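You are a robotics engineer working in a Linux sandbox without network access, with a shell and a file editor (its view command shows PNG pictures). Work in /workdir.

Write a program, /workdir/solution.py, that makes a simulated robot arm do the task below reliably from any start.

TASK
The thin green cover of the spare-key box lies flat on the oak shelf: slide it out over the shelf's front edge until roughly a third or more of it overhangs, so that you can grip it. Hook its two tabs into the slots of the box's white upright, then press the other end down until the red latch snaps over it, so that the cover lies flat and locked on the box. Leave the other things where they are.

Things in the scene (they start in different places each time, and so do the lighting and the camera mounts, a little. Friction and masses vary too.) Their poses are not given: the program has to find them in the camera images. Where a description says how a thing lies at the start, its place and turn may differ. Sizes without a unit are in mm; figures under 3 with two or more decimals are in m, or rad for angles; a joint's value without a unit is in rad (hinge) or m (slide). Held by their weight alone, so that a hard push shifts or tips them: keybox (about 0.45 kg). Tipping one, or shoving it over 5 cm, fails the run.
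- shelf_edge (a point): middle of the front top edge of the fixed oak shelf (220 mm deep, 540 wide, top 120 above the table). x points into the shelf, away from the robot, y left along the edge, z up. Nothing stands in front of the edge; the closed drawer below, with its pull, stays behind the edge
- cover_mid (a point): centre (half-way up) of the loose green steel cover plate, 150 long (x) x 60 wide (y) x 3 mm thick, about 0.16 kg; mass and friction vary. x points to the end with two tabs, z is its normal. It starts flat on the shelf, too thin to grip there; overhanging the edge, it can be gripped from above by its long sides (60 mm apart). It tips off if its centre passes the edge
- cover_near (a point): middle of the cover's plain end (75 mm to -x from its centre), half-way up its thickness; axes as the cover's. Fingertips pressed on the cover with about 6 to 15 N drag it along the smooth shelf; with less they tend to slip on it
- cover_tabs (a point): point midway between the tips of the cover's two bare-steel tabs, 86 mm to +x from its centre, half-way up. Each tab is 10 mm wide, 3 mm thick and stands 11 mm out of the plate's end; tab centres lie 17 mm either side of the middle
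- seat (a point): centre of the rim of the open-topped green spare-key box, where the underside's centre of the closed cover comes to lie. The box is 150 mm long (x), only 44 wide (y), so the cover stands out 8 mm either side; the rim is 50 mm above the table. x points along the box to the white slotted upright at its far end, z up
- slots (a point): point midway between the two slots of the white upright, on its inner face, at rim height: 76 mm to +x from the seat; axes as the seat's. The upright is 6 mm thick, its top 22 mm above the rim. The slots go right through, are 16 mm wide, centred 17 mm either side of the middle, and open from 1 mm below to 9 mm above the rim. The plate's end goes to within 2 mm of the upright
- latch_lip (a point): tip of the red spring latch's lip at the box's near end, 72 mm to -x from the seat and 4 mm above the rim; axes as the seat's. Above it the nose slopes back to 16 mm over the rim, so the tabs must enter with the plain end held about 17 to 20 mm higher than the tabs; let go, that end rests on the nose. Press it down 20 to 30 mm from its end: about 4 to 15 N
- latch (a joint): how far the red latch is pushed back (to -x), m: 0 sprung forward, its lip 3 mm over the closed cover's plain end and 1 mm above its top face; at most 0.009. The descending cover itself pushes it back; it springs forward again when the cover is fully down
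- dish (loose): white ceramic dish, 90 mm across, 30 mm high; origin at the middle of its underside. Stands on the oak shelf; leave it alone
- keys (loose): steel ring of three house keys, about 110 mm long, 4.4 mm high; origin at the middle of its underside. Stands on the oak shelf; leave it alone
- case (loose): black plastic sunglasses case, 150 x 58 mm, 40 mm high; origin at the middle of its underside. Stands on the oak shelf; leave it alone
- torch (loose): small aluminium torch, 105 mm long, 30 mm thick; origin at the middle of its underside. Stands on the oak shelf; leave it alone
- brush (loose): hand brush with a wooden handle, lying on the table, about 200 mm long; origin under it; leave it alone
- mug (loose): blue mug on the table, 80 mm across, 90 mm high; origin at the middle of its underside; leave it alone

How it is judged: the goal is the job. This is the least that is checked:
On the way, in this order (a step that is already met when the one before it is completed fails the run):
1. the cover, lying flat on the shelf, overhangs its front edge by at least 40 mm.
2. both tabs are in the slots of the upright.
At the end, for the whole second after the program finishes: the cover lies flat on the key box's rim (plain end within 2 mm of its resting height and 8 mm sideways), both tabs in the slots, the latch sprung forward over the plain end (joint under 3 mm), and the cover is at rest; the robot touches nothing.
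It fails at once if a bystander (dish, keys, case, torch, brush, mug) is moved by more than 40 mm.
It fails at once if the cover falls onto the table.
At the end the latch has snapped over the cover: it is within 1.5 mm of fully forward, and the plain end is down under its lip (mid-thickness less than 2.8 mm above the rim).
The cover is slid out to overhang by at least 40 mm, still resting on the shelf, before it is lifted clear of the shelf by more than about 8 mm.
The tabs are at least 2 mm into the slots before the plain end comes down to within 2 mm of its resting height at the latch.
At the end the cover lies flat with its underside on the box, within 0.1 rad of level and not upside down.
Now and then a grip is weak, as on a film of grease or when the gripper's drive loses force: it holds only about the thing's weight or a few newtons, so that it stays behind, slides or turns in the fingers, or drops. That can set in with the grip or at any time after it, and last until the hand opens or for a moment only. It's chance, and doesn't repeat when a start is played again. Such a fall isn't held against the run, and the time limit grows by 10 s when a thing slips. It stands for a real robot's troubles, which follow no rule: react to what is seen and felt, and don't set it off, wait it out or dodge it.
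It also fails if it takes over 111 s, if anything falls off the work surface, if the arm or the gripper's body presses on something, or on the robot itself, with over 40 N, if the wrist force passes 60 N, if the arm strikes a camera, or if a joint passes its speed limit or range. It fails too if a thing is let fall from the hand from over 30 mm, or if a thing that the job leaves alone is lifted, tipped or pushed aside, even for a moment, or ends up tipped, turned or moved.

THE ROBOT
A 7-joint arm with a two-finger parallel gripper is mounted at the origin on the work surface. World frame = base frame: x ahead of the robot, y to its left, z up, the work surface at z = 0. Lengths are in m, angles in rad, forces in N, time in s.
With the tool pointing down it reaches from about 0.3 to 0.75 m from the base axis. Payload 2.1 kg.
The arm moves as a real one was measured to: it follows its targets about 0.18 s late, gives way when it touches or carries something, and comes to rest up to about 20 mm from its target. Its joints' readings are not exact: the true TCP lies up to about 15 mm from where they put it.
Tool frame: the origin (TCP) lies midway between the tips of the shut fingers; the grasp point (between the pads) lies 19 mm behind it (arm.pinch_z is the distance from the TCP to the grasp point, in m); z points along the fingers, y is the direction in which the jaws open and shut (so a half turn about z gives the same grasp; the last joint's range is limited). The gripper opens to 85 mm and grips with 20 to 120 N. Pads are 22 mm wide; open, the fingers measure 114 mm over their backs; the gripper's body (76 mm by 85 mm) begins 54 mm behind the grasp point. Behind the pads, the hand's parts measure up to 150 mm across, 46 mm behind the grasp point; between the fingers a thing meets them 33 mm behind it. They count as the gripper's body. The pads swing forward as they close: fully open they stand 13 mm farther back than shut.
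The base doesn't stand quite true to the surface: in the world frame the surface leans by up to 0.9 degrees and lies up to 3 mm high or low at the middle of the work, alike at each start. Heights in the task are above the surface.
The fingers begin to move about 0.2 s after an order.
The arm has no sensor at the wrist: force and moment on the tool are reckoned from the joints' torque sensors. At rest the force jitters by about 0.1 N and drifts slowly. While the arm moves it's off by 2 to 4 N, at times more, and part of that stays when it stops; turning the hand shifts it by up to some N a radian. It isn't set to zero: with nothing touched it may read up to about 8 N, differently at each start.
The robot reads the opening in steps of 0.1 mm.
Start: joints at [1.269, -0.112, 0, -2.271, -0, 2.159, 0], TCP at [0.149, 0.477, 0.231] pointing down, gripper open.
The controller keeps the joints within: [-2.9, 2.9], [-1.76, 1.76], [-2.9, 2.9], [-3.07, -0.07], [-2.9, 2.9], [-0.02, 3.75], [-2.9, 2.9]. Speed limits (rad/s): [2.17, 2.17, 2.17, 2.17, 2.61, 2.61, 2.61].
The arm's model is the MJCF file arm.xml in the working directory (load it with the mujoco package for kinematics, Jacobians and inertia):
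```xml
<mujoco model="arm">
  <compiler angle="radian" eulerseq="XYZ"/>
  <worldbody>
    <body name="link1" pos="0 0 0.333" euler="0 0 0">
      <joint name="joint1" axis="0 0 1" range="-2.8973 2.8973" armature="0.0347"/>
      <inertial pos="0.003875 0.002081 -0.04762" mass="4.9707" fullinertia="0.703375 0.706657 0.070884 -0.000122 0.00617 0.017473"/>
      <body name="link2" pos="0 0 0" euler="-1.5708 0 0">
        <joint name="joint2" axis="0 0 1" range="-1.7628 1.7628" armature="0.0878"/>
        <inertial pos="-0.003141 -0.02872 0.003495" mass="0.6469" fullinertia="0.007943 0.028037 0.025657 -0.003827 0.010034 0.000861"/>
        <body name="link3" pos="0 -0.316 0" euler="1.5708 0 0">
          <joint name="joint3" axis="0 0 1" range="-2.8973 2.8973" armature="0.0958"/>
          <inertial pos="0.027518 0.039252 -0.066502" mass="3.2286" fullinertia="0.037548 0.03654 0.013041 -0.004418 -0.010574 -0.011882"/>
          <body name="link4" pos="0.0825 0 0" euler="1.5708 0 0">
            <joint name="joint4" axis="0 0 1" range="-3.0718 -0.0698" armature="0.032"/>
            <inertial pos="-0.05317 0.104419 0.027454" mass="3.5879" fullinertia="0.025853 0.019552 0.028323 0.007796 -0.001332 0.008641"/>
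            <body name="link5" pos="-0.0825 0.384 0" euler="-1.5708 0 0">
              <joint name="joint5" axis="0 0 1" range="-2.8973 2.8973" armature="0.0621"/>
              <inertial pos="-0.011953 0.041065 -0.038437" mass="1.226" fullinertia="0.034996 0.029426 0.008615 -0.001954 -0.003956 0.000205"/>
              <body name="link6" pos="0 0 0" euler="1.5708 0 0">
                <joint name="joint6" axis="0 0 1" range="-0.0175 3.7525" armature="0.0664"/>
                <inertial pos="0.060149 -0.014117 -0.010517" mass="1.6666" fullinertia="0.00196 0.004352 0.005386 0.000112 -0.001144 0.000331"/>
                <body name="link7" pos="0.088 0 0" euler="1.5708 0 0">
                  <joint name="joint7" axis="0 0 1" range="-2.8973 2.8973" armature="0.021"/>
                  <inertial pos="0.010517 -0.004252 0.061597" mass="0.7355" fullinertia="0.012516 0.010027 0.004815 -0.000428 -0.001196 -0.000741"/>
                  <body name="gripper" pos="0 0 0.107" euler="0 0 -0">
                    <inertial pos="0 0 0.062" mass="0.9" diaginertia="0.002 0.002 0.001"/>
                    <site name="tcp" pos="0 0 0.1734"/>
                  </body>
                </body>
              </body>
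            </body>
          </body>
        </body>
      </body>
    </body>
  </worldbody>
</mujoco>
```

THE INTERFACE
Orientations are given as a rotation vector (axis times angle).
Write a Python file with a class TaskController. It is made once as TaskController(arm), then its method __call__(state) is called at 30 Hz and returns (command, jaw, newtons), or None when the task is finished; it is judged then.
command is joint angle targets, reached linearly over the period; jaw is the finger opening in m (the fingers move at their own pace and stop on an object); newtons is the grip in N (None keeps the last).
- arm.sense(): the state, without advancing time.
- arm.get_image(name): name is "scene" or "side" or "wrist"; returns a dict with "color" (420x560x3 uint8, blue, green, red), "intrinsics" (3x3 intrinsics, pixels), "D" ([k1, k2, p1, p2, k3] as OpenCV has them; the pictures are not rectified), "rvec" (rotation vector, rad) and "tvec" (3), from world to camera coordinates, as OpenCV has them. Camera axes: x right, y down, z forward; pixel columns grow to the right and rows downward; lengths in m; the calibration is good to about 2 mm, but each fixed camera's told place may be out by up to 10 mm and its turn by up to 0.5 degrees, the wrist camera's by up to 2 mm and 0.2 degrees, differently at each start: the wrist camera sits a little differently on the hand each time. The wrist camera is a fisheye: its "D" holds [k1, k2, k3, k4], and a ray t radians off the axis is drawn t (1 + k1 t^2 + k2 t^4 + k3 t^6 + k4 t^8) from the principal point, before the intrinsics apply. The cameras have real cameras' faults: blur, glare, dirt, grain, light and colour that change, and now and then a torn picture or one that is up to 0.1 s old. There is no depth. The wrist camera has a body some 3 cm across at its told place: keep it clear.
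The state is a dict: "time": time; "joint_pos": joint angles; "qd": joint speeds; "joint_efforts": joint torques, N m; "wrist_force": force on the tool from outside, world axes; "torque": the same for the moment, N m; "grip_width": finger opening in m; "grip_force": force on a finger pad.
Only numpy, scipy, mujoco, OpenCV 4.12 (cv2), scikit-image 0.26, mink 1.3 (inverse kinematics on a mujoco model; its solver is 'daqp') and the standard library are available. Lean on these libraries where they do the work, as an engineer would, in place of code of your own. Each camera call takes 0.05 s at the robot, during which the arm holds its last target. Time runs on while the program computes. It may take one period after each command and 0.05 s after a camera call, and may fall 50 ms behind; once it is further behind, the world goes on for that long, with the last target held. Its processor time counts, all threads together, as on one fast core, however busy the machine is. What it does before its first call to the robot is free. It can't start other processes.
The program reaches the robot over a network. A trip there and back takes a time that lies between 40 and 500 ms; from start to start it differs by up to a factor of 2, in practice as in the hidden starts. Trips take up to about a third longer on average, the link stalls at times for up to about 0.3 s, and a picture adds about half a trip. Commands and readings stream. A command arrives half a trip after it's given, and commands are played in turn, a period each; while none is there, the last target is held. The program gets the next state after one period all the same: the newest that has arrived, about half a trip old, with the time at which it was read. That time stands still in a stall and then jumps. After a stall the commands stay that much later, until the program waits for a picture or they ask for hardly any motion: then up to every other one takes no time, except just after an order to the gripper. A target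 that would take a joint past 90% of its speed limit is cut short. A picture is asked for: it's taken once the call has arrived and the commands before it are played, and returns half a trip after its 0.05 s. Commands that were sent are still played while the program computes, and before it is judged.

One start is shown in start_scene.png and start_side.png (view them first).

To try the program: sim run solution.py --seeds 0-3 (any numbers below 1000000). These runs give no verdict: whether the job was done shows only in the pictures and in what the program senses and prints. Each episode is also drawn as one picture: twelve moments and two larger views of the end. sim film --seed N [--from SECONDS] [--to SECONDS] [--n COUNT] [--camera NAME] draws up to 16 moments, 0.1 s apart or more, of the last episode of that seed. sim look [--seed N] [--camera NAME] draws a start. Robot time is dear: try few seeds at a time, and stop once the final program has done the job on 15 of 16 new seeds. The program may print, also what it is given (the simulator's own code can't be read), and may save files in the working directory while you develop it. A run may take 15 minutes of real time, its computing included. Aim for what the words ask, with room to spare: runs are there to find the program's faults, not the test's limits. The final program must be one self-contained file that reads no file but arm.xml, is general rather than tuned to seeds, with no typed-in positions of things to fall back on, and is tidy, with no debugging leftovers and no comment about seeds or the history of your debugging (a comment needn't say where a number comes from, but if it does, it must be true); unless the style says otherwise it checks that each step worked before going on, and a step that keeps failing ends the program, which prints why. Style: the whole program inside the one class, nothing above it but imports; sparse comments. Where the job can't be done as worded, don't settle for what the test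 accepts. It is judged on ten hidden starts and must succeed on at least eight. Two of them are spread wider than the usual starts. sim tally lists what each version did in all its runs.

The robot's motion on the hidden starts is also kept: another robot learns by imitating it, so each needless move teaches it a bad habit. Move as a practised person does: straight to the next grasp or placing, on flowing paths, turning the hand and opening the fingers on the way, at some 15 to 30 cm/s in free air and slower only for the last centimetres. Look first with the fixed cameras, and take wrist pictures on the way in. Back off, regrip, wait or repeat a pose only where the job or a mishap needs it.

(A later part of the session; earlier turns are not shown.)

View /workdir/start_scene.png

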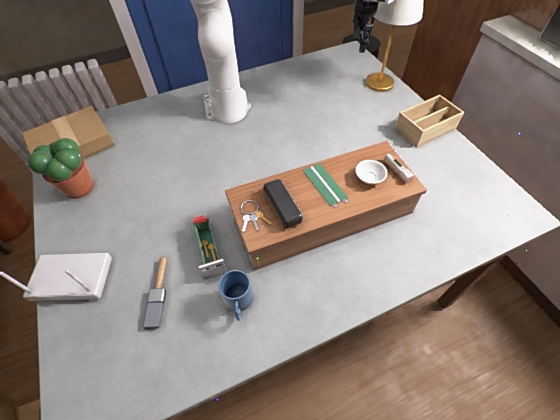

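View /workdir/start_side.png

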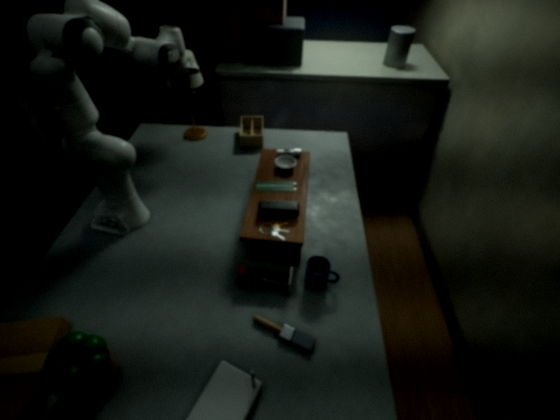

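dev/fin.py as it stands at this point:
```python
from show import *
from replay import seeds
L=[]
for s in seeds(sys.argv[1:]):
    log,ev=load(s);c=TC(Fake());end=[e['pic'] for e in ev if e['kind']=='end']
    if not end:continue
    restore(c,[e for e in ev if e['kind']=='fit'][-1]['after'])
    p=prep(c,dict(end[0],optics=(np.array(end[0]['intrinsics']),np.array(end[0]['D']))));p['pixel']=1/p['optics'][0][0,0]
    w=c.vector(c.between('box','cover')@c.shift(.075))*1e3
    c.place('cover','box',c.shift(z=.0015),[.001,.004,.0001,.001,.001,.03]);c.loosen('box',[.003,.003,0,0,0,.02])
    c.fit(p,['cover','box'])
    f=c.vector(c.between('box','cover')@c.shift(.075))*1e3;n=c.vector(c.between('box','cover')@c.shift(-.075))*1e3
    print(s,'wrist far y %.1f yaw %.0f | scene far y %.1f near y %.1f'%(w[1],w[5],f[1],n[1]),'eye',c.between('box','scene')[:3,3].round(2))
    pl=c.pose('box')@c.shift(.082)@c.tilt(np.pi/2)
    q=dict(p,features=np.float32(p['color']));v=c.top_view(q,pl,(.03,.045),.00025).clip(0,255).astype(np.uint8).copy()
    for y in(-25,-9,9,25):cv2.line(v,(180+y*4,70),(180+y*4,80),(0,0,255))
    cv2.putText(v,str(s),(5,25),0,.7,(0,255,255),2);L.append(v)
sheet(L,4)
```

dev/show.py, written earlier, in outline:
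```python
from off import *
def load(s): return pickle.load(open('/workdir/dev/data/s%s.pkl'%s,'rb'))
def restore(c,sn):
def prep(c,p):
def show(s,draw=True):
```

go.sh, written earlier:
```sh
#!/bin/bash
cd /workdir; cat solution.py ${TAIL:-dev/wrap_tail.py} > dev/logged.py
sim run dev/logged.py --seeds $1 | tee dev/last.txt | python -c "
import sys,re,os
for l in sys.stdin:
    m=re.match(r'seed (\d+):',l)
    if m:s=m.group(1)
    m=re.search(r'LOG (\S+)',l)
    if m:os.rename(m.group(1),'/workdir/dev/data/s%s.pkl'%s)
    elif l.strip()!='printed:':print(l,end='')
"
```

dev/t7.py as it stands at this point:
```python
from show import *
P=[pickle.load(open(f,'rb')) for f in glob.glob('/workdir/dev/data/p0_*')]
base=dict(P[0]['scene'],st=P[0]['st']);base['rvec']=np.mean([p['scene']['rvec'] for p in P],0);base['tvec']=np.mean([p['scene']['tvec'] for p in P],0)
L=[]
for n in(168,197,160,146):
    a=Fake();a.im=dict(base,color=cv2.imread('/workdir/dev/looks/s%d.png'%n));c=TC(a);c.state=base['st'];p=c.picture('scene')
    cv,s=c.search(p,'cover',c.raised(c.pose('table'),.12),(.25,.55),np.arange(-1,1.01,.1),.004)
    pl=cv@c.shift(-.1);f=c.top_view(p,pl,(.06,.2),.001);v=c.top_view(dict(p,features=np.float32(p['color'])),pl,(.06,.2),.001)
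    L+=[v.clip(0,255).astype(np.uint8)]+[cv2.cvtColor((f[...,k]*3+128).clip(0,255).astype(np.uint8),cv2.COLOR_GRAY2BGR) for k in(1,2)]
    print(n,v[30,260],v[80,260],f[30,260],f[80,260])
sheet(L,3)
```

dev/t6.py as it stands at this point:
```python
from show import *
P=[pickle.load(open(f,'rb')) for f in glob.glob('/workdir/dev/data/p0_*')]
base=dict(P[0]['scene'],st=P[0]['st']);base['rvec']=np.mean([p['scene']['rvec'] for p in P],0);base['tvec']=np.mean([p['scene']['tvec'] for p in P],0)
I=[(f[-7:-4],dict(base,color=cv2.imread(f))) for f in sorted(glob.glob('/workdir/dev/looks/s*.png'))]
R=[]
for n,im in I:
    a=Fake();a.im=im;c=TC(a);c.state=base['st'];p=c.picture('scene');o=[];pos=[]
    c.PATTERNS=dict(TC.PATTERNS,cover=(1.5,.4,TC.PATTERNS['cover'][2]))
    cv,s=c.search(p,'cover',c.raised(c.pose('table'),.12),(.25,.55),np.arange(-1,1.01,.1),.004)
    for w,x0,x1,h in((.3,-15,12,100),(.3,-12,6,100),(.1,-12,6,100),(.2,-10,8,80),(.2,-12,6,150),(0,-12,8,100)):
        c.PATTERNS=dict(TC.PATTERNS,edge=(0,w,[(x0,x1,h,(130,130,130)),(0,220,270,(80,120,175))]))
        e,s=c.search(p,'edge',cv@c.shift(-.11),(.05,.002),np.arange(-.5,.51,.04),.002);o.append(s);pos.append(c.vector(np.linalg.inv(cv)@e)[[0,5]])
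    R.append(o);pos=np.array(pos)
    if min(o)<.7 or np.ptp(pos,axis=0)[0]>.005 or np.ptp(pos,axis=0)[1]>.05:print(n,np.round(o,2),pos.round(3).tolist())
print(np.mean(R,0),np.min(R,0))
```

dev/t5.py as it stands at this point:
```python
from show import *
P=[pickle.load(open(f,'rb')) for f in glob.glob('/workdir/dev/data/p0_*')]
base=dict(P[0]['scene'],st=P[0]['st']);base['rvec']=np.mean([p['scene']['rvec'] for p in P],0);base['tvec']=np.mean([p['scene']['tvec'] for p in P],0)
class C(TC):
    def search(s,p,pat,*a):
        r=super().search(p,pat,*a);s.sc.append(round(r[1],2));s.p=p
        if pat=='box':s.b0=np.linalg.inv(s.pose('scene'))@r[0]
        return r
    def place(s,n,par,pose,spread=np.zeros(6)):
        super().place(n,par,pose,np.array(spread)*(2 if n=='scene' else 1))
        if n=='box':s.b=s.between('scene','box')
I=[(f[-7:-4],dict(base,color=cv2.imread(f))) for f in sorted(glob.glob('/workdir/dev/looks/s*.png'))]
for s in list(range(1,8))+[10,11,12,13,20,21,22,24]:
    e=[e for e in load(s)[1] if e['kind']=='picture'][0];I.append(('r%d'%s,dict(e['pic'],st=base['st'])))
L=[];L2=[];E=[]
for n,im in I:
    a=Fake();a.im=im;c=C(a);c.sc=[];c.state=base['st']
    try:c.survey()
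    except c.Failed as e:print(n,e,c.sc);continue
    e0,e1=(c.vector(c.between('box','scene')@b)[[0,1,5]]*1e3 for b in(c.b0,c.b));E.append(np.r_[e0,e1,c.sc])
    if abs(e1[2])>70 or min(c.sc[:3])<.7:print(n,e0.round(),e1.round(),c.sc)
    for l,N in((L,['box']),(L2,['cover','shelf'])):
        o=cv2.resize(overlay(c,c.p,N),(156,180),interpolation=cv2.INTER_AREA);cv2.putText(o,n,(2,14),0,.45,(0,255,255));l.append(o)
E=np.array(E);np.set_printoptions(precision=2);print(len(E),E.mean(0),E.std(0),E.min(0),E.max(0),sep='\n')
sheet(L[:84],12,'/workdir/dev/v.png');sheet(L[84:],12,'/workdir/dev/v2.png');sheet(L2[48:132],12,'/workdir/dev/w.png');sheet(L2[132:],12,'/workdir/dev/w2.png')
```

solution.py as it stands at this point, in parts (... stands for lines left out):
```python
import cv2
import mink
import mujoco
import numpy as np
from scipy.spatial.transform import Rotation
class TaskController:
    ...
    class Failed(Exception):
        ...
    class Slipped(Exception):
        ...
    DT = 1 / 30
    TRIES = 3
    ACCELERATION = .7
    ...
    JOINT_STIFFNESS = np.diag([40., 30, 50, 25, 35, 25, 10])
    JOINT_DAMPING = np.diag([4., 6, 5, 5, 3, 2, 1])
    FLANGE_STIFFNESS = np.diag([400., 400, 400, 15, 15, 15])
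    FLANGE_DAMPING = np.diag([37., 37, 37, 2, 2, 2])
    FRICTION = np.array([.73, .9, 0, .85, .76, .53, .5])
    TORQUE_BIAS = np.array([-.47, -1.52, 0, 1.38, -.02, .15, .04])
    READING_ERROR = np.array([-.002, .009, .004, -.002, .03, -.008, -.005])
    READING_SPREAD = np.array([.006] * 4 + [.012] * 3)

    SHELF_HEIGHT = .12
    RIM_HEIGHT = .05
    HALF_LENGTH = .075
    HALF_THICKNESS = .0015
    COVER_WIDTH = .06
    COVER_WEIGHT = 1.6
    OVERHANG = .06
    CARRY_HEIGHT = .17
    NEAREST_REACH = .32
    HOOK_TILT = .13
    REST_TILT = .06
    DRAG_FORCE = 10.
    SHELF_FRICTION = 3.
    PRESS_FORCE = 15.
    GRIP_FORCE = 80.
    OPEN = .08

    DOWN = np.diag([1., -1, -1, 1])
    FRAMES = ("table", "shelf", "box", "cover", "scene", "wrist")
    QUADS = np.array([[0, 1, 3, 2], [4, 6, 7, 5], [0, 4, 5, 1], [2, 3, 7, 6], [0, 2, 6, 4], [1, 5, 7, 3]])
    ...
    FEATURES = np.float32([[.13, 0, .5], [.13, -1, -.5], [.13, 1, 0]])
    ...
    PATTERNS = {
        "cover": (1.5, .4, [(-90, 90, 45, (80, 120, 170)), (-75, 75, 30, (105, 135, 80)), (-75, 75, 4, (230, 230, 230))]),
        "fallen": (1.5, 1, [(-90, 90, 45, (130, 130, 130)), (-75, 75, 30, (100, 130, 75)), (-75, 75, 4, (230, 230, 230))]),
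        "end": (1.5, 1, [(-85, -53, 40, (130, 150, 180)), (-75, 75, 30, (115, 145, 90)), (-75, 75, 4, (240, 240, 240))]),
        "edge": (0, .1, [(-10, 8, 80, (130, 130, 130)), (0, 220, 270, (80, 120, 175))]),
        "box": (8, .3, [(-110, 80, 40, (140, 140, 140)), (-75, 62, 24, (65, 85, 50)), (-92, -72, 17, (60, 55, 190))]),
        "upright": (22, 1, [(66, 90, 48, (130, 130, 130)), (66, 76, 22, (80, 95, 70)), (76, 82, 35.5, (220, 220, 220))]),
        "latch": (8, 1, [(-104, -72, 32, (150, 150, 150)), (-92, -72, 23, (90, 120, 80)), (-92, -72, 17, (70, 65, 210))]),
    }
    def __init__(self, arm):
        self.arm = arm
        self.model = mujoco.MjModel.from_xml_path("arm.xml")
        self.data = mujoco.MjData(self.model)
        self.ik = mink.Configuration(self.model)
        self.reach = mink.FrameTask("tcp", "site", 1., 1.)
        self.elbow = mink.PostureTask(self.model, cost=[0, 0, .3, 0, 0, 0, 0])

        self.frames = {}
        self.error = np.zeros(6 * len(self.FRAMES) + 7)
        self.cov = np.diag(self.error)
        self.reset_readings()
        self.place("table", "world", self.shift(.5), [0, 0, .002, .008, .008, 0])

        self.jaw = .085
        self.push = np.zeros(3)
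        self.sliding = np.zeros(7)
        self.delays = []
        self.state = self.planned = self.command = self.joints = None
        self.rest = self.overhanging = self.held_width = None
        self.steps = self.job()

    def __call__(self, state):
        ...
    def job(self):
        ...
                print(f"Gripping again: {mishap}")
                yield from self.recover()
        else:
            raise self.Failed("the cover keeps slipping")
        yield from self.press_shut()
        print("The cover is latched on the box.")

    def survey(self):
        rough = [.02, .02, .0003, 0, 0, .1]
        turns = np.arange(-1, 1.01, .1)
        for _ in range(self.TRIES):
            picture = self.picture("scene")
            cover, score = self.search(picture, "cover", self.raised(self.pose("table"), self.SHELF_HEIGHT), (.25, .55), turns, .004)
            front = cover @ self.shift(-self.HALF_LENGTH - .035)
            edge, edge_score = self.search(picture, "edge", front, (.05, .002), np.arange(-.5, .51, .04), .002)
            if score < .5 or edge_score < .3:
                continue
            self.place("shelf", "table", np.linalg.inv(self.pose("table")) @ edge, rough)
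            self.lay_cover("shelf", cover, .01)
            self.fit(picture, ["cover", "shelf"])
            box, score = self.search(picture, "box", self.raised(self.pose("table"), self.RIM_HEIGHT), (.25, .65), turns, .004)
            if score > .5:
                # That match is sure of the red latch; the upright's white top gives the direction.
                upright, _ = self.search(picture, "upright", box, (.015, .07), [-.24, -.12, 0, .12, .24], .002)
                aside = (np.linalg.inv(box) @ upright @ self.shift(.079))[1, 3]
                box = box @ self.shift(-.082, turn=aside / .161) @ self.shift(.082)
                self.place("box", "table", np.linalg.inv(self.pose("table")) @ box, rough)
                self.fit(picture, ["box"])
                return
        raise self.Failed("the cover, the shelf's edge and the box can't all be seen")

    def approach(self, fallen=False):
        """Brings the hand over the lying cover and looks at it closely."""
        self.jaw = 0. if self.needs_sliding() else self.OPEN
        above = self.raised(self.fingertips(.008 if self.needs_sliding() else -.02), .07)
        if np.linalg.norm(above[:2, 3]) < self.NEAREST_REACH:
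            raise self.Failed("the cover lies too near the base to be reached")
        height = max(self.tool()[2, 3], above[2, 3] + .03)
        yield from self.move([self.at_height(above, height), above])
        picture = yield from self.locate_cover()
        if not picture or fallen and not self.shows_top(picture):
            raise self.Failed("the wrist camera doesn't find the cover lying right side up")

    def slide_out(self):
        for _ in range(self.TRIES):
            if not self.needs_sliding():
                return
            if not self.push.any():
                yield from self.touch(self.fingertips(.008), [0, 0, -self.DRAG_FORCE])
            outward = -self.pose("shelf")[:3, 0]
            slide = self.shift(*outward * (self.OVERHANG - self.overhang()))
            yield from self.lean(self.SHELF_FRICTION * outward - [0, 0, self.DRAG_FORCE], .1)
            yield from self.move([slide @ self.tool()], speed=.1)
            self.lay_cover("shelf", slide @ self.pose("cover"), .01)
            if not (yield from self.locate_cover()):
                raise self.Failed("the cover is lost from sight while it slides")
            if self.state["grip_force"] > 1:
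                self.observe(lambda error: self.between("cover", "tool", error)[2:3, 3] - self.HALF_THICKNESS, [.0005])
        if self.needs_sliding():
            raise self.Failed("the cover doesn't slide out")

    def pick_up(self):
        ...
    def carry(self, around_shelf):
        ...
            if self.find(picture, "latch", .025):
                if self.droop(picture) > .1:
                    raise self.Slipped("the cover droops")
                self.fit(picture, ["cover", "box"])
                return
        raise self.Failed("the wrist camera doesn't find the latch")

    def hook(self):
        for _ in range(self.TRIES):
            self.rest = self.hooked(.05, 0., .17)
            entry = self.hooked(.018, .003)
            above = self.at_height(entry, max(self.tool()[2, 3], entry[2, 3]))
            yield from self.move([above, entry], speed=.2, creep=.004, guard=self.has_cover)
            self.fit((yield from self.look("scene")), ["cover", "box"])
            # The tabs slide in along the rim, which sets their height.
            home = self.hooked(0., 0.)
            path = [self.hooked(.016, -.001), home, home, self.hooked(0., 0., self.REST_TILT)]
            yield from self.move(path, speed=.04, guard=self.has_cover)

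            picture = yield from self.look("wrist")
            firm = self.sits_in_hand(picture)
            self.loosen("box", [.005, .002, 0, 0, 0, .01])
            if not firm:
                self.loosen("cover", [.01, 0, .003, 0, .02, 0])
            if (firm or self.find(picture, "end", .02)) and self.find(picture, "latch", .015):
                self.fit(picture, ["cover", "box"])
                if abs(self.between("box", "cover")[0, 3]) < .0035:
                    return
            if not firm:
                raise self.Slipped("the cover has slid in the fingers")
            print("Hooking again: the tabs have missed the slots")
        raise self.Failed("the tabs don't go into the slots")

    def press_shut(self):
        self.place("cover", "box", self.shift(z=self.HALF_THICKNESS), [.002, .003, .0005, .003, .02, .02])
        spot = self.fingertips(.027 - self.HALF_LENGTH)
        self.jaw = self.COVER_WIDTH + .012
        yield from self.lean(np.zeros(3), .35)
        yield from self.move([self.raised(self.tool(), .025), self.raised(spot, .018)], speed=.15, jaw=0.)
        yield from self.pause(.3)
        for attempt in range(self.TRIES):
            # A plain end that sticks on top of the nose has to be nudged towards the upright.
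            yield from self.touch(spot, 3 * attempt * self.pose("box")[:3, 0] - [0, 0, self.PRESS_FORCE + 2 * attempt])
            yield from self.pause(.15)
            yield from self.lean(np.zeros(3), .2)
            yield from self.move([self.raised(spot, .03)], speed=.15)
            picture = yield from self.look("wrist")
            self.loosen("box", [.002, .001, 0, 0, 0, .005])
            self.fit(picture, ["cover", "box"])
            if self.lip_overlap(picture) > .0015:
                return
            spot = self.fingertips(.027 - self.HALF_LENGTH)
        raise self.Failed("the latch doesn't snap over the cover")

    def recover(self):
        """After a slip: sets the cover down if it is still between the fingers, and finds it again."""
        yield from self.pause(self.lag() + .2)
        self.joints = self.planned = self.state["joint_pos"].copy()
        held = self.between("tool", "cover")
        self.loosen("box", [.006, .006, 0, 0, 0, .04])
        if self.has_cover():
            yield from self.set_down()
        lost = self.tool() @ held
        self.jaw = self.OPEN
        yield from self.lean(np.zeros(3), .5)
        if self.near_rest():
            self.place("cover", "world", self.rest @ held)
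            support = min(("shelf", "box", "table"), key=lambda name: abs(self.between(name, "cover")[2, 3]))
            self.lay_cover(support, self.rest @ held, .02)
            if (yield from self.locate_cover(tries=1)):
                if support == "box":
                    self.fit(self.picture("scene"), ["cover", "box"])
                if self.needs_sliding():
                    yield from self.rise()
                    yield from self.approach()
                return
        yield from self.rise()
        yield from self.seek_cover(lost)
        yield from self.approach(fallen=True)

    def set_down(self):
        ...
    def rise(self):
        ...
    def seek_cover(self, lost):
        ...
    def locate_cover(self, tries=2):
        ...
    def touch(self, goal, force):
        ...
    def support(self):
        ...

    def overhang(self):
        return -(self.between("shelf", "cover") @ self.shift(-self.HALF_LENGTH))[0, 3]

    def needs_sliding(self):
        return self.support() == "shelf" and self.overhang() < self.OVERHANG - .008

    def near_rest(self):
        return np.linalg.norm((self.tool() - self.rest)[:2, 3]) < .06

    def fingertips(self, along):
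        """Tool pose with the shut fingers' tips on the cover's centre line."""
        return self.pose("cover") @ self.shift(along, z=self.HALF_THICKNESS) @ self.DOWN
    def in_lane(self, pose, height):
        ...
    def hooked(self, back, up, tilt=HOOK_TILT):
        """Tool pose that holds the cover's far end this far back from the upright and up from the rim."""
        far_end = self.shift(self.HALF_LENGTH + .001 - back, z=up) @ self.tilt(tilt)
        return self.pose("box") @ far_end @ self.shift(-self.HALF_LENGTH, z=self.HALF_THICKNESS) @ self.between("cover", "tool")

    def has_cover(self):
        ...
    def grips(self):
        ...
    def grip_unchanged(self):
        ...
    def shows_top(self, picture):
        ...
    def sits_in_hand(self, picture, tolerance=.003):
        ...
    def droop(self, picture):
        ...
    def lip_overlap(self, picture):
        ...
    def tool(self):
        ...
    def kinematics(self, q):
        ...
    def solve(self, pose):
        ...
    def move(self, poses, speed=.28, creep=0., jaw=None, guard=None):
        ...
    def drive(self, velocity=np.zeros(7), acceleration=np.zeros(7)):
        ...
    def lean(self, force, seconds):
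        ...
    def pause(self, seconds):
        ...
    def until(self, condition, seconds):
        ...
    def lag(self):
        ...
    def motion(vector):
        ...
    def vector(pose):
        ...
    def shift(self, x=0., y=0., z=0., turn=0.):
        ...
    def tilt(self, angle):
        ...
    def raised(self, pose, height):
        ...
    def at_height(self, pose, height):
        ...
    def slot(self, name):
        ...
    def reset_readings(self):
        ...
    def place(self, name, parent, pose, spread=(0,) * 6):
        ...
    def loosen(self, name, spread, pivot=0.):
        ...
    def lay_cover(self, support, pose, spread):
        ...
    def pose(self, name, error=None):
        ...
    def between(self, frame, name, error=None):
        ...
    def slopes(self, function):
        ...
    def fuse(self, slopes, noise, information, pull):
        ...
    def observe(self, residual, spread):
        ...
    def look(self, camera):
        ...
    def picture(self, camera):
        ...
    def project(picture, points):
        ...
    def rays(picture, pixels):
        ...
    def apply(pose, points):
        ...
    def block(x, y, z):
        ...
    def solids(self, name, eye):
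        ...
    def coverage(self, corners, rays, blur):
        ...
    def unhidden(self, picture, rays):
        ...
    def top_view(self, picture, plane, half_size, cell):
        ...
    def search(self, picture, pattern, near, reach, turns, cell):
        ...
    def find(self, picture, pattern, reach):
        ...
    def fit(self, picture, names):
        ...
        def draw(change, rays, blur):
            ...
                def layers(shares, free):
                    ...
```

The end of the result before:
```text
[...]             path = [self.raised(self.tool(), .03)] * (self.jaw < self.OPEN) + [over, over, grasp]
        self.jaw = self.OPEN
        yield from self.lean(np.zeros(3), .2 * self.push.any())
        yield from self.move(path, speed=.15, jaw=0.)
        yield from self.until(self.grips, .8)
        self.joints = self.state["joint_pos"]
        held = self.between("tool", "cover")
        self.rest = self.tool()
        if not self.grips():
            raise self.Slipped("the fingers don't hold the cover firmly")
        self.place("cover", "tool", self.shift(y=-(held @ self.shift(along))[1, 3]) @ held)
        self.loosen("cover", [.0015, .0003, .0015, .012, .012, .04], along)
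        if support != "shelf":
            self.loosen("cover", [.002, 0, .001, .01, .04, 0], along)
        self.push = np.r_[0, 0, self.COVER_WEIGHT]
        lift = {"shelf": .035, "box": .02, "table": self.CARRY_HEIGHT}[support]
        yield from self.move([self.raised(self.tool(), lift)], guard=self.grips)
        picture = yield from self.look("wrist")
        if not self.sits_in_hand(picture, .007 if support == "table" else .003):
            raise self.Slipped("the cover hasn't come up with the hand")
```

```bash
cd /workdir; awk 'length>120{print FILENAME": "FNR": "length": "$0}' solution.py; dev/go.sh 157,168,190,513; export OMP_NUM_THREADS=1; python dev/summ.py 157 168 190 513; cd dev; cp v.png v3.png; python fin.py 157 168 190 513 21 24
```

View /workdir/dev/v3.png

```text
solution.py: 60: 122:         "cover": (1.5, .4, [(-90, 90, 45, (80, 120, 170)), (-75, 75, 30, (105, 135, 80)), (-75, 75, 4, (230, 230, 230))]),
solution.py: 61: 123:         "fallen": (1.5, 1, [(-90, 90, 45, (130, 130, 130)), (-75, 75, 30, (100, 130, 75)), (-75, 75, 4, (230, 230, 230))]),
solution.py: 62: 121:         "end": (1.5, 1, [(-85, -53, 40, (130, 150, 180)), (-75, 75, 30, (115, 145, 90)), (-75, 75, 4, (240, 240, 240))]),
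solution.py: 65: 121:         "upright": (22, 1, [(66, 90, 48, (130, 130, 130)), (66, 76, 22, (80, 95, 70)), (76, 82, 35.5, (220, 220, 220))]),
solution.py: 66: 122:         "latch": (8, 1, [(-104, -72, 32, (150, 150, 150)), (-92, -72, 23, (90, 120, 80)), (-92, -72, 17, (70, 65, 210))]),
solution.py: 130: 133:             cover, score = self.search(picture, "cover", self.raised(self.pose("table"), self.SHELF_HEIGHT), (.25, .55), turns, .004)
solution.py: 138: 127:             box, score = self.search(picture, "box", self.raised(self.pose("table"), self.RIM_HEIGHT), (.25, .65), turns, .004)
solution.py: 387: 128:         return self.pose("box") @ far_end @ self.shift(-self.HALF_LENGTH, z=self.HALF_THICKNESS) @ self.between("cover", "tool")
solution.py: 393: 121:         return self.state["grip_force"] > self.GRIP_FORCE / 2 and abs(self.state["grip_width"] - self.COVER_WIDTH) < .008
solution.py: 406: 122:         return self.grips() and score > .35 and abs((np.linalg.inv(self.pose("cover")) @ match)[0, 3]) < tolerance + .0005
solution.py: 505: 122:         torque = moving - still + damping @ velocity + self.FRICTION * self.sliding + self.TORQUE_BIAS + tip.T @ self.push
solution.py: 581: 121:             lying = lying @ self.shift(.086) @ self.tilt(.016 / np.clip(.165 + local[0, 3], .08, .2)) @ self.shift(-.086)
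solution.py: 599: 121:         return np.column_stack([(function(self.error + step) - value) / 1e-5 for step in 1e-5 * np.eye(len(self.error))])
solution.py: 644: 121:         flat = picture["lens"].undistortPoints(pixels.reshape(-1, 1, 2).astype(float), *picture["optics"]).reshape(-1, 2)
solution.py: 677: 121:         return [(rank + np.linalg.norm((np.clip(eye, corners.min(0), corners.max(0)) - eye)[:2]) / 10, material, corners)
solution.py: 769: 138:             noise[6 * k:6 * k + 3, 6 * k:6 * k + 3] = np.outer(sight, sight) * .01 ** 2 + np.eye(3) * (sight @ sight) * (.15 * pixel) ** 2
solution.py: 810: 127:                     solver = np.linalg.solve(np.float64((basis * weight) @ basis.T) + .01 * np.eye(len(basis)), basis * weight)
seed 157: ran (24.14 s, 1.68 s of it while the program computed)
  peaks (forces smoothed over 0.04 s; joint_speed as a share of its limit): {'wrist_N': 16.14, 'joint_speed': 0.43}
    lip 3.2
    The cover is latched on the box.
seed 168: ran (22.76 s, 1.54 s of it while the program computed)
  peaks (forces smoothed over 0.04 s; joint_speed as a share of its limit): {'wrist_N': 15.02, 'joint_speed': 0.39}
    lip 2.4
    The cover is latched on the box.
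seed 190: ran (22.54 s, 1.65 s of it while the program computed)
  peaks (forces smoothed over 0.04 s; joint_speed as a share of its limit): {'wrist_N': 13.83, 'joint_speed': 0.41}
    lip 2.8
    The cover is latched on the box.
seed 513: ran (23.52 s, 1.48 s of it while the program computed)
  peaks (forces smoothed over 0.04 s; joint_speed as a share of its limit): {'wrist_N': 15.38, 'joint_speed': 0.4}
    lip 2.8
    The cover is latched on the box.
seed 157 drawn, picture: /workdir/pics/film_36_157.png
seed 168 drawn, picture: /workdir/pics/film_36_168.png
seed 190 drawn, picture: /workdir/pics/film_36_190.png
seed 513 drawn, picture: /workdir/pics/film_36_513.png
4 run
157 T21.7 co88 ed95 bo82 up72 en95 en89 en95 en89 en77 la88 en69 la85 pressdz -4.2 
     oh52 oh58 s[58.2  0.8  4.1]>[57.4  0.9  6. ] w[76.1  0.2  0.4]>[74.4  0.7  0.1] w[75. -0. -0.]>[74.1  1.2  0.8] 
     track 0.1,-0.1,0.4 2.0,-0.9,-0.7 1.8,-0.4,0.1 0.6,-0.2,-0.6 -0.4,-0.0,-0.9 0.1,-0.7,-1.0 0.1,0.4,-0.4 -0.1,0.3,-0.5 dq [ -5.   7.   1.  -9.  26.  -6. -17.]
168 T20.2 co86 ed38 bo81 up71 en95 en94 en92 en81 la88 en68 la85 pressdz -0.5 
     oh56 s[58.4  0.3  4.9]>[58.8  2.   4.1] w[76.  -0.8  1.7]>[74.1 -1.2 -1. ] w[75. -0.  0.]>[74.4 -1.8  0.4] 
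     track -0.1,0.2,-0.2 5.8,-0.3,-4.4 -0.4,0.7,-0.1 -0.3,-0.5,0.5 0.2,-0.0,-1.7 -0.1,0.7,-1.7 -0.0,0.9,-0.1 dq [-4. 15.  2. -1. 31. 15. -4.]
190 T20.2 co93 ed93 bo76 up58 en95 en86 en80 en79 la90 en66 la87 pressdz -2.4 
     oh56 s[58.   0.5  2.6]>[57.1  2.7  4.1] w[76.1  0.2 -1.1]>[73.9 -1.1 -2.6] w[75.  0.  0.]>[75.3 -0.8  0.8] 
     track 0.4,-0.2,0.8 1.6,-0.8,1.2 0.6,0.2,0.6 -0.1,0.2,0.4 0.1,-0.4,0.3 0.1,-0.0,0.9 0.6,-0.3,0.4 dq [-4. 10.  2. -6. 26. -1. -1.]
513 T20.9 co91 ed89 bo80 up66 en96 en90 en85 en72 la89 en63 la86 pressdz -3.0 
     oh54 s[57.8  0.7  2.9]>[57.4  2.9  3.9] w[76.4  0.3 -0.3]>[74.9 -1.6 -0.7] w[75. -0.  0.]>[75.2  0.4  1. ] 
     track 0.1,-0.2,0.6 2.6,-1.0,0.6 0.5,0.2,0.2 -0.5,-0.1,0.1 -0.2,-0.6,0.1 0.4,0.1,0.1 0.0,0.5,0.2 dq [ -6.  10.   0.  -9.  25.   1. -12.]
157 wrist far y 1.2 yaw -3 | scene far y -1.1 near y -0.5 eye [ 0.63 -0.05  0.83]
168 wrist far y -1.8 yaw 3 | scene far y -1.8 near y -4.1 eye [0.6  0.01 0.88]
190 wrist far y -0.8 yaw -4 | scene far y -0.4 near y -0.3 eye [0.5  0.05 0.85]
513 wrist far y 0.4 yaw 8 | scene far y 0.3 near y 1.5 eye [0.58 0.03 0.83]
```

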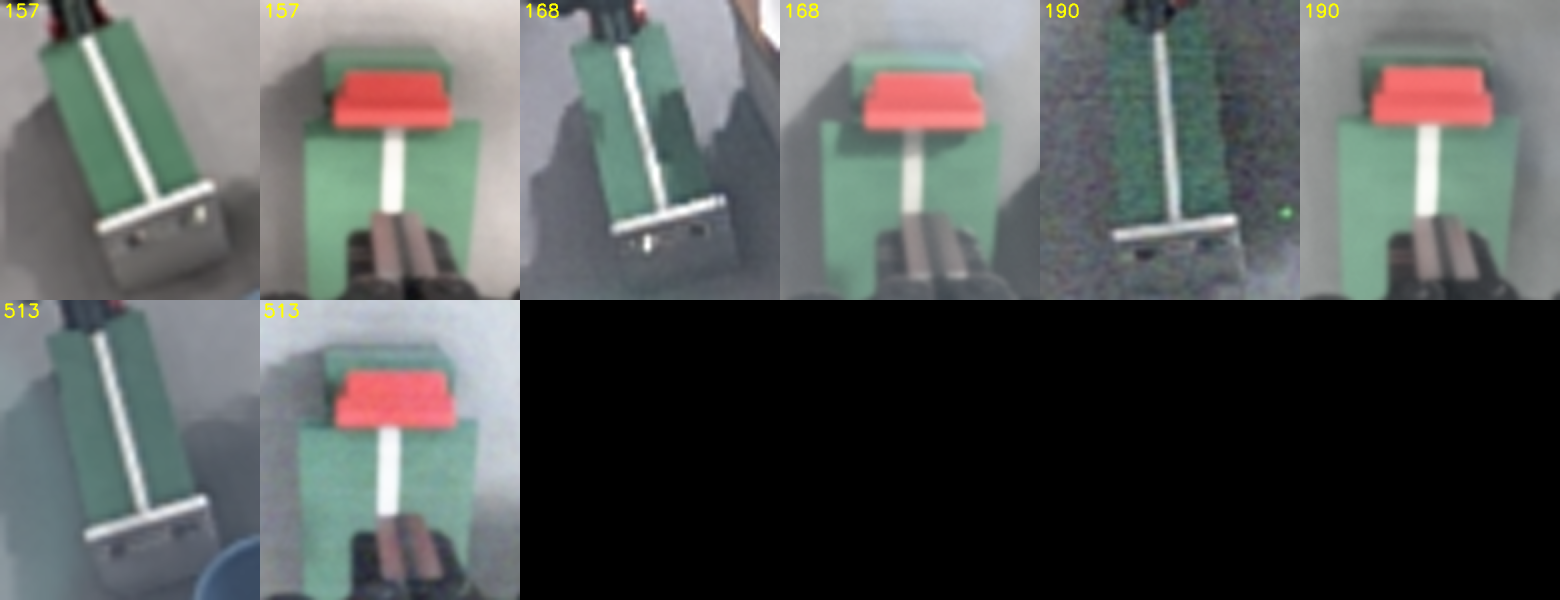

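```bash
cd /workdir; sim film --seed 168 --from 13 --to 21 --n 12 --camera wrist; cd dev; export OMP_NUM_THREADS=1; python - <<'E'
from show import *
log,ev=load(168);log=[l for l in log if l['time']>12];A=lambda k:np.array([l[k] for l in log]);t=A('time')
c=TC(Fake());restore(c,[e for e in ev if e['kind']=='fit'][-1]['after']);B=np.linalg.inv(c.pose('box'))
P=np.array([(B@c.kinematics(q+c.error[-7:]))[:3,3] for q in A('joint_pos')])*1e3;Q=np.array([(B@c.kinematics(q+c.error[-7:]))[:3,3] for q in A('plan')])*1e3
plot([(n+' meas, plan',t,np.c_[P[:,i],Q[:,i]].clip(*r)) for i,(n,r) in enumerate(zip('xyz',((-70,-30),(-10,10),(-20,40))))]+[('F',t,A('wrist_force')@B[:3,:3].T),('T',t,A('torque')@B[:3,:3].T),('grip',t,np.c_[A('grip_width')*1e3,A('grip_force')])])
E
```

View /workdir/dev/v.png

View /workdir/pics/film_36_168.png

```text
picture: /workdir/pics/part_7_168.png
```

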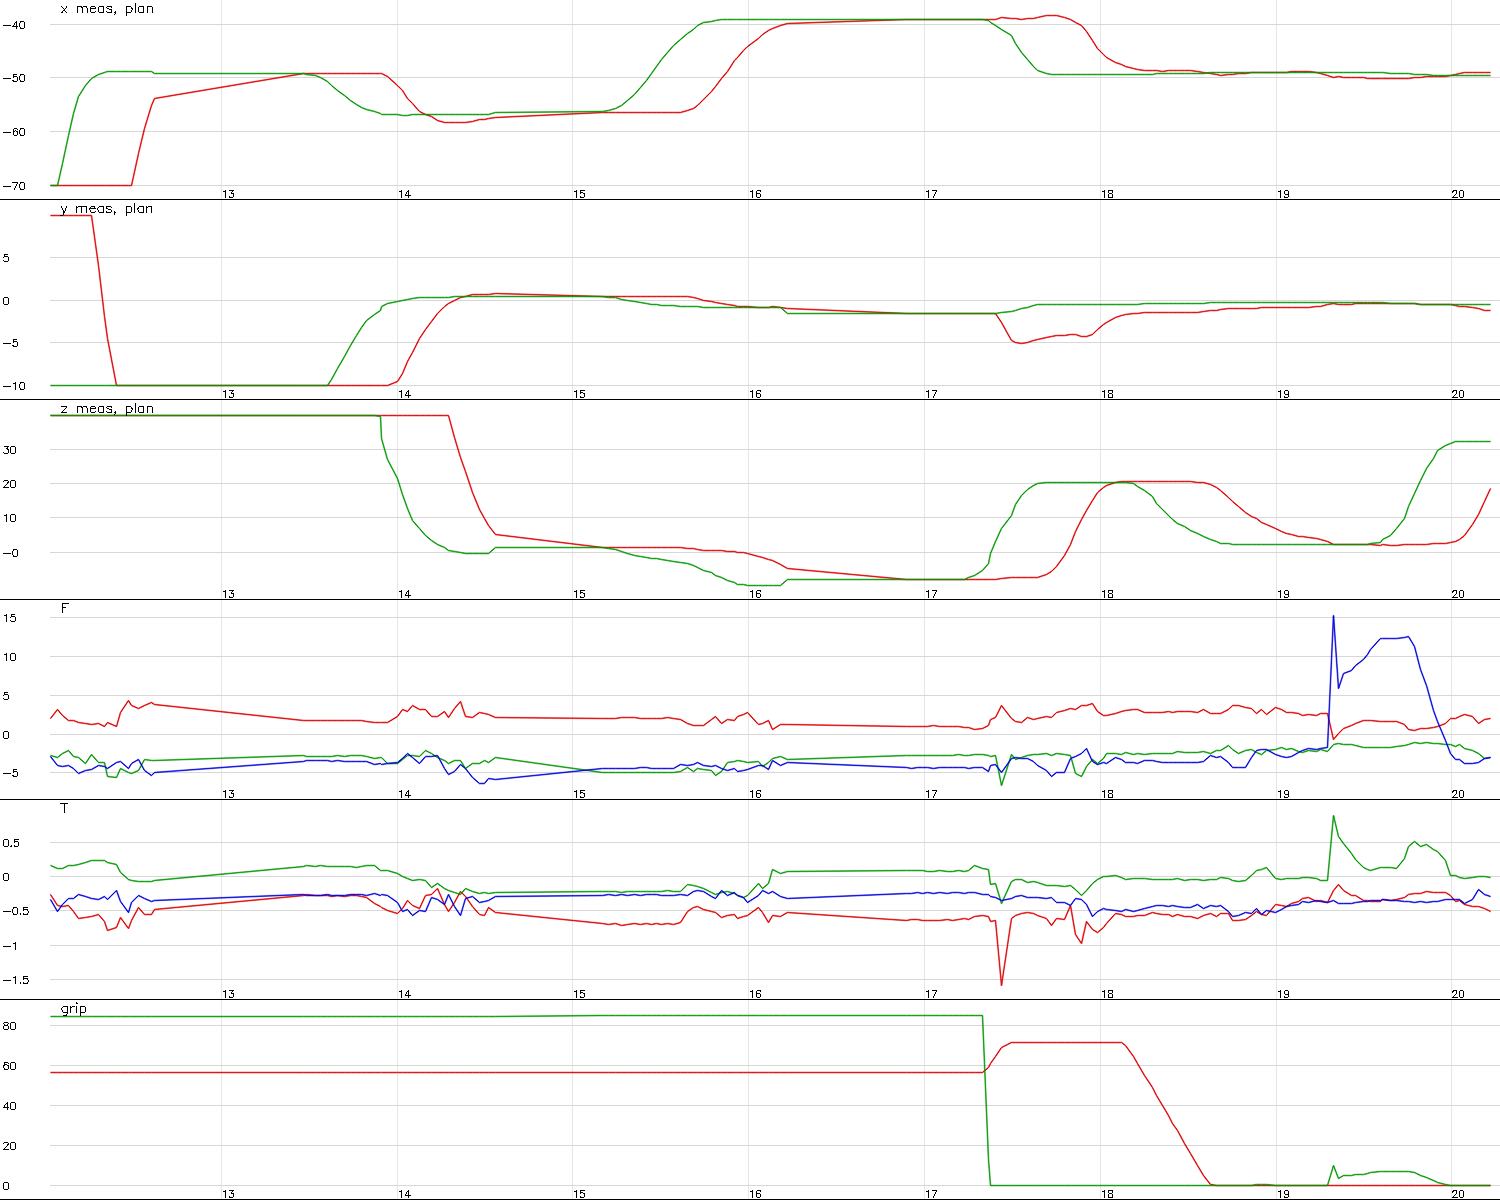

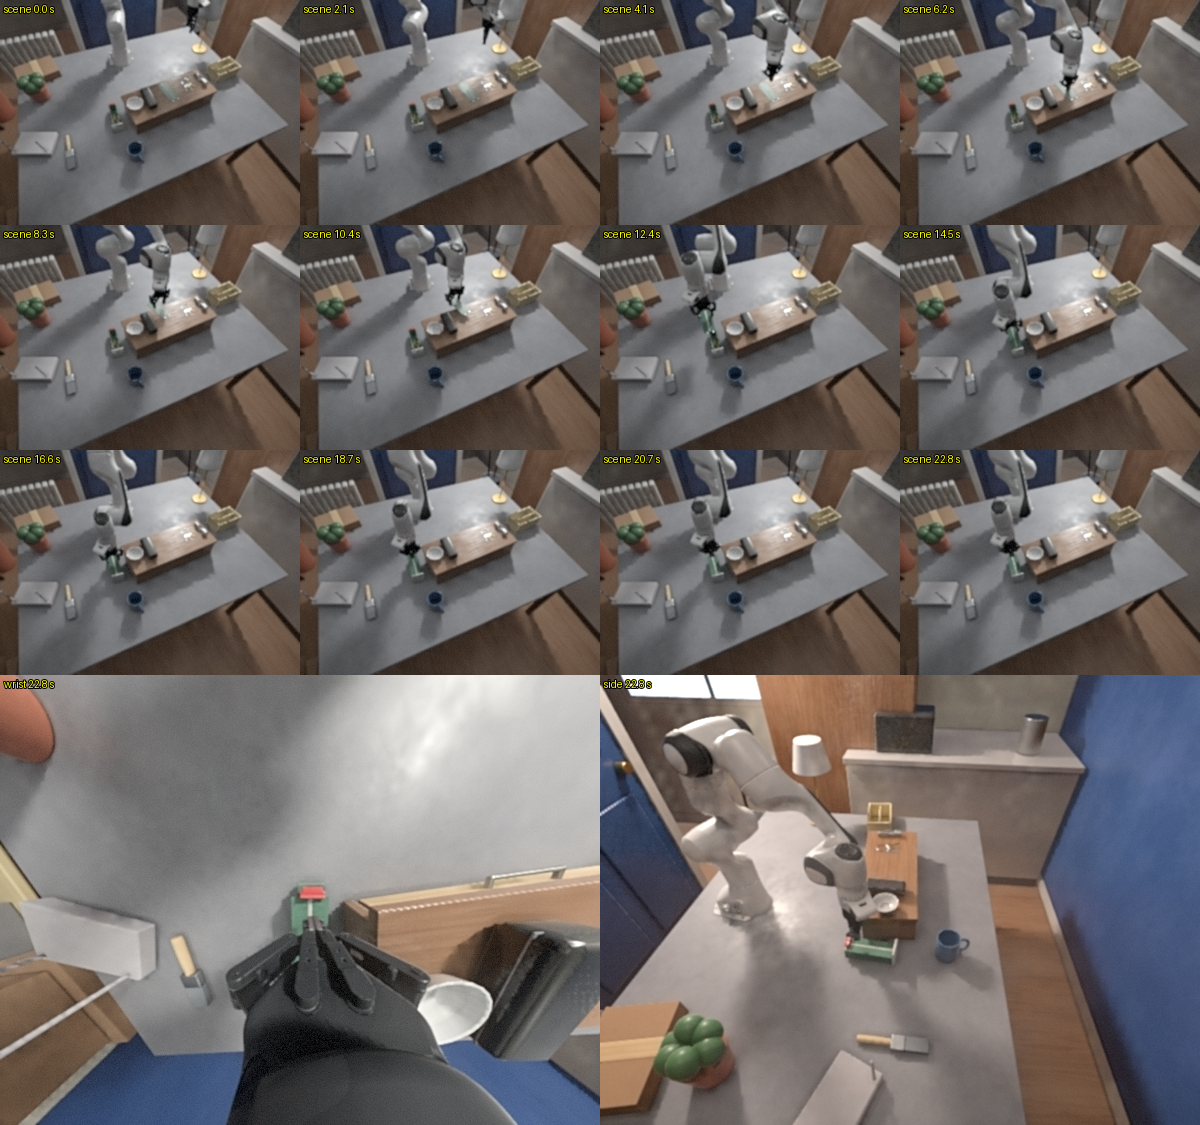

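```bash
cd /workdir/dev; export OMP_NUM_THREADS=1; cat > t8.py <<'E'
from show import *
P=[pickle.load(open(f,'rb')) for f in glob.glob('/workdir/dev/data/p0_*')]
base=dict(P[0]['scene'],st=P[0]['st']);base['rvec']=np.mean([p['scene']['rvec'] for p in P],0);base['tvec']=np.mean([p['scene']['tvec'] for p in P],0)
class C(TC):
    def search(s,p,pat,*a):
        s.p=p;return super().search(p,pat,*a)
R=[]
for f in sorted(glob.glob('/workdir/dev/looks/s*.png')):
    a=Fake();a.im=dict(base,color=cv2.imread(f));c=C(a);c.state=base['st'];c.survey()
    c.PATTERNS=dict(TC.PATTERNS,side=(0,.1,[(-10,6,90,(130,130,130)),(0,220,270,(80,120,175))]))
    e,s=c.search(c.p,'side',c.pose('shelf')@c.shift(.11,-.27,turn=np.pi/2),(.1,.002),[0.],.002)
    y=(np.linalg.inv(c.pose('shelf'))@e)[1,3];h=c.between('shelf','box')@c.shift(-.04)
    R.append([int(f[-7:-4]),s*100,(y-h[1,3])*1e3,h[0,3]*1e3,c.vector(h)[5]*1e3,y*1e3])
R=np.array(R);R=R[R[:,2].argsort()];np.set_printoptions(precision=0);print(R[:22]);print(np.percentile(R,[0,5,25,50,75,95,100],axis=0))
E
python t8.py
```

```text
[[ 142.   79.   42.  -71. -278. -254.]
 [ 120.   83.   45.  -25. -168. -276.]
 [ 138.   73.   59.  -29. -314. -280.]
 [ 517.   91.   59.   58. -149. -250.]
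 [ 122.   95.   60.  -63. -215. -282.]
 [ 182.   91.   60.   90. -155. -292.]
 [ 178.   86.   61.  -76.  -13. -246.]
 [ 168.   84.   65.   19. -113. -264.]
 [ 153.   93.   68.  -89.  -88. -250.]
 [ 195.   90.   70.   57.   30. -296.]
 [ 159.   95.   73.   43.  150. -272.]
 [ 192.   91.   78.  115.   89. -274.]
 [ 137.   94.   80.   16. -177. -262.]
 [ 164.   83.   86.   62. -234. -244.]
 [ 199.   81.   87.   68. -211. -252.]
 [ 177.   87.   87.  -82.  135. -278.]
 [ 113.   84.   90.   62. -237. -266.]
 [ 530.   87.   94.   48. -210. -292.]
 [ 546.   91.   96.   22.  -93. -296.]
 [ 529.   92.   98.   17.   32. -276.]
 [ 145.   92.   99.  103.  121. -288.]
 [ 176.   77.  103.   23. -278. -264.]]
[[ 100.   39.   42. -215. -383. -314.]
 [ 107.   65.   66. -127. -314. -294.]
 [ 137.   76.  136.  -54. -203. -282.]
 [ 174.   83.  205.   -1.  -95. -267.]
 [ 510.   90.  256.   43.   43. -258.]
 [ 540.   93.  319.   88.  145. -244.]
 [ 547.   95.  405.  151.  209. -234.]]
```

```bash
cd /workdir; cp solution.py dev/sol_v10.py; python - <<'E'
s=open('solution.py').read()
def rep(a,b):
    global s
    assert s.count(a)==1,a
    s=s.replace(a,b)
rep("    OVERHANG = .06\n","    OVERHANG = .063\n")
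rep("self.OVERHANG - .008","self.OVERHANG - .012")
rep("    NEAREST_REACH = .32\n","    NEAREST_REACH = .32\n    HAND_HALF_WIDTH = .07\n")
rep("self.rest = self.overhanging = self.held_width = None","self.rest = self.overhanging = self.held_width = self.swing = None")
a=s.index("    def survey(");b=s.index("    def approach(")
s=s[:a]+'''    def survey(self):
        table = self.pose("table")
        rough = [.02, .02, .0003, 0, 0, .1]
        turns = np.arange(-1, 1.01, .1)
        for _ in range(self.TRIES):
            picture = self.picture("scene")
            cover, score = self.search(picture, "cover", self.raised(table, self.SHELF_HEIGHT), (.25, .55), turns, .004)
            front = cover @ self.shift(-self.HALF_LENGTH - .035)
            edge, edge_score = self.search(picture, "edge", front, (.05, .002), np.arange(-.5, .51, .04), .002)
            box, box_score = self.search(picture, "box", self.raised(table, self.RIM_HEIGHT), (.25, .65), turns, .004)
            if min(score, box_score) > .5 and edge_score > .3:
                break
        else:
            raise self.Failed("the cover, the shelf's edge and the box can't all be seen")
        # The box's match is sure of the red latch; the upright's white top gives the direction.
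        upright, _ = self.search(picture, "upright", box, (.015, .07), [-.24, -.12, 0, .12, .24], .002)
        aside = (np.linalg.inv(box) @ upright @ self.shift(.079))[1, 3]
        box = box @ self.shift(-.082, turn=aside / .161) @ self.shift(.082)
        self.place("box", "table", np.linalg.inv(table) @ box, rough)
        self.place("shelf", "table", np.linalg.inv(table) @ edge, rough)
        self.lay_cover("shelf", cover, .01)
        self.fit(picture, ["cover", "shelf"])
        self.fit(picture, ["box"])
        self.swing = self.clearing_swing(picture)

    def clearing_swing(self, picture):
        """The angle at which the cover must be hooked in for the hand to clear the shelf's side."""
        x, y, _ = (self.between("shelf", "box") @ self.shift(-.04))[:3, 3]
        side = np.sign(y)
        near = self.pose("shelf") @ self.shift(.11, side * .27, turn=-side * np.pi / 2)
        edge, _ = self.search(picture, "edge", near, (.08, .002), [0.], .002)
        gap = abs(y - (np.linalg.inv(self.pose("shelf")) @ edge)[1, 3])
        return -side * np.clip((self.HAND_HALF_WIDTH - gap) / .115, 0, .15) * (x > -.045)

'''+s[b:]
rep("""    def hook(self):
        for _ in range(self.TRIES):""","""    def hook(self):
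        for attempt in range(self.TRIES):""")
rep("self.hooked(0., 0., self.REST_TILT)]","self.hooked(0., 0., self.REST_TILT + .3 * abs(self.swing))]")
rep("if abs(self.between(\"box\", \"cover\")[0, 3]) < .0035:","if abs(self.end_gap()) < .0045 + .0015 * attempt:")
a=s.index("    def press_shut(");b=s.index("    def recover(")
s=s[:a]+'''    def press_shut(self):
        self.jaw = self.COVER_WIDTH + .008
        yield from self.lean(np.zeros(3), .35)
        for attempt in range(self.TRIES):
            aside = self.end_offset() * (abs(self.end_offset()) > .005)
            self.place("cover", "box", self.shift(z=self.HALF_THICKNESS), [.002, .003, .0005, .003, .02, .02])
            spot = self.fingertips(.027 - self.HALF_LENGTH)
            forward, left = self.pose("box")[:3, :2].T
            start = self.shift(*.82 * aside * left) @ spot
            if self.jaw:
                yield from self.move([self.raised(self.tool(), .025), self.raised(start, .018)], speed=.15, jaw=0.)
                yield from self.pause(.3)
            # A plain end that is askew or sticks on top of the nose has to be nudged towards the upright.
            nudge = 3 * max(attempt, aside != 0) * forward
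            yield from self.touch(start, nudge - [0, 0, self.PRESS_FORCE + 2 * attempt])
            if aside:
                yield from self.lean(self.push - self.SLIDING_FRICTION * np.sign(aside) * left, .1)
                yield from self.move([spot], speed=.03)
            yield from self.pause(.15)
            yield from self.lean(np.zeros(3), .2)
            yield from self.move([self.raised(spot, .03)], speed=.15)
            picture = yield from self.look("wrist")
            self.loosen("box", [.002, .001, 0, 0, 0, .005])
            self.fit(picture, ["cover", "box"])
            if self.lip_overlap(picture) > .0015 and abs(self.end_offset()) < .006:
                return
        raise self.Failed("the latch doesn't snap over the cover")

'''+s[b:]
s=s.replace("SHELF_FRICTION","SLIDING_FRICTION")
rep("""    def near_rest(self):""","""    def end_gap(self):
        \"\"\"Distance from the cover's leading corner to the upright.\"\"\"
        return .076 - self.apply(self.between("box", "cover"), self.block((75,), (-30, 30), (0,)))[:, 0].max()

    def end_offset(self):
        \"\"\"How far the plain end lies to the left of the box's centre line.\"\"\"
        return (self.between("box", "cover") @ self.shift(-self.HALF_LENGTH))[1, 3]

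    def near_rest(self):""")
rep("""        far_end = self.shift(self.HALF_LENGTH + .001 - back, z=up) @ self.tilt(tilt)
        return self.pose("box") @ far_end @ self.shift(-self.HALF_LENGTH, z=self.HALF_THICKNESS) @ self.between("cover", "tool")
""","""        slots = self.pose("box") @ self.shift(.076, turn=self.swing)
        far_end = slots @ self.shift(-back - abs(self.swing) * self.COVER_WIDTH / 2, z=up) @ self.tilt(tilt)
        return far_end @ self.shift(-self.HALF_LENGTH, z=self.HALF_THICKNESS) @ self.between("cover", "tool")
""")
open('solution.py','w').write(s)
E
cd dev; export OMP_NUM_THREADS=1; sed -i "s/    if abs(e1\[2\])>70 or/    if c.swing or abs(e1[2])>70 or/; s/e1.round(),c.sc)/e1.round(),c.sc,round(c.swing,3))/" t5.py; python t5.py
```

```text
101 [ 13.  12. 120.] [13.  8. 70.] [0.93, 0.94, 0.8, 0.59, 0.8] 0.0
120 [ 0.  3. 25.] [0. 1. 0.] [0.94, 0.94, 0.77, 0.7, 0.82] 0.15
138 [ 9.  6. 31.] [  9.   0. -31.] [0.89, 0.88, 0.8, 0.7, 0.76] 0.11
168 [ 7. -1.  0.] [ 7. -1.  0.] [0.88, 0.54, 0.82, 0.67, 0.8] 0.054
182 [ 6.  4. 32.] [ 6.  1. -5.] [0.95, 0.93, 0.75, 0.75, 0.9] 0.068
189 [  9.  11. 108.] [ 9.  9. 83.] [0.91, 0.92, 0.85, 0.59, 0.81] 0.0
197 [-2.  8. 86.] [-2.  2. 24.] [0.82, 0.67, 0.79, 0.68, 0.51] 0.0
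511 [ -2.  10. 122.] [-2.  6. 72.] [0.95, 0.95, 0.83, 0.58, 0.69] 0.0
517 [-10.  -1.   4.] [-10.  -1.   4.] [0.92, 0.94, 0.69, 0.71, 0.87] 0.092
163
[ 2.02  2.53 27.09  2.2   1.26 11.56  0.93  0.92  0.82  0.69  0.79]
[ 7.9   5.13 65.05  7.83  2.21 19.97  0.03  0.05  0.03  0.06  0.09]
[ -19.85   -7.49 -112.44  -19.     -4.95  -30.68    0.79    0.54    0.69    0.49    0.32]
[ 26.45  23.86 288.76  26.45   8.87  83.4    0.96   0.96   0.88   0.8    0.91]
```

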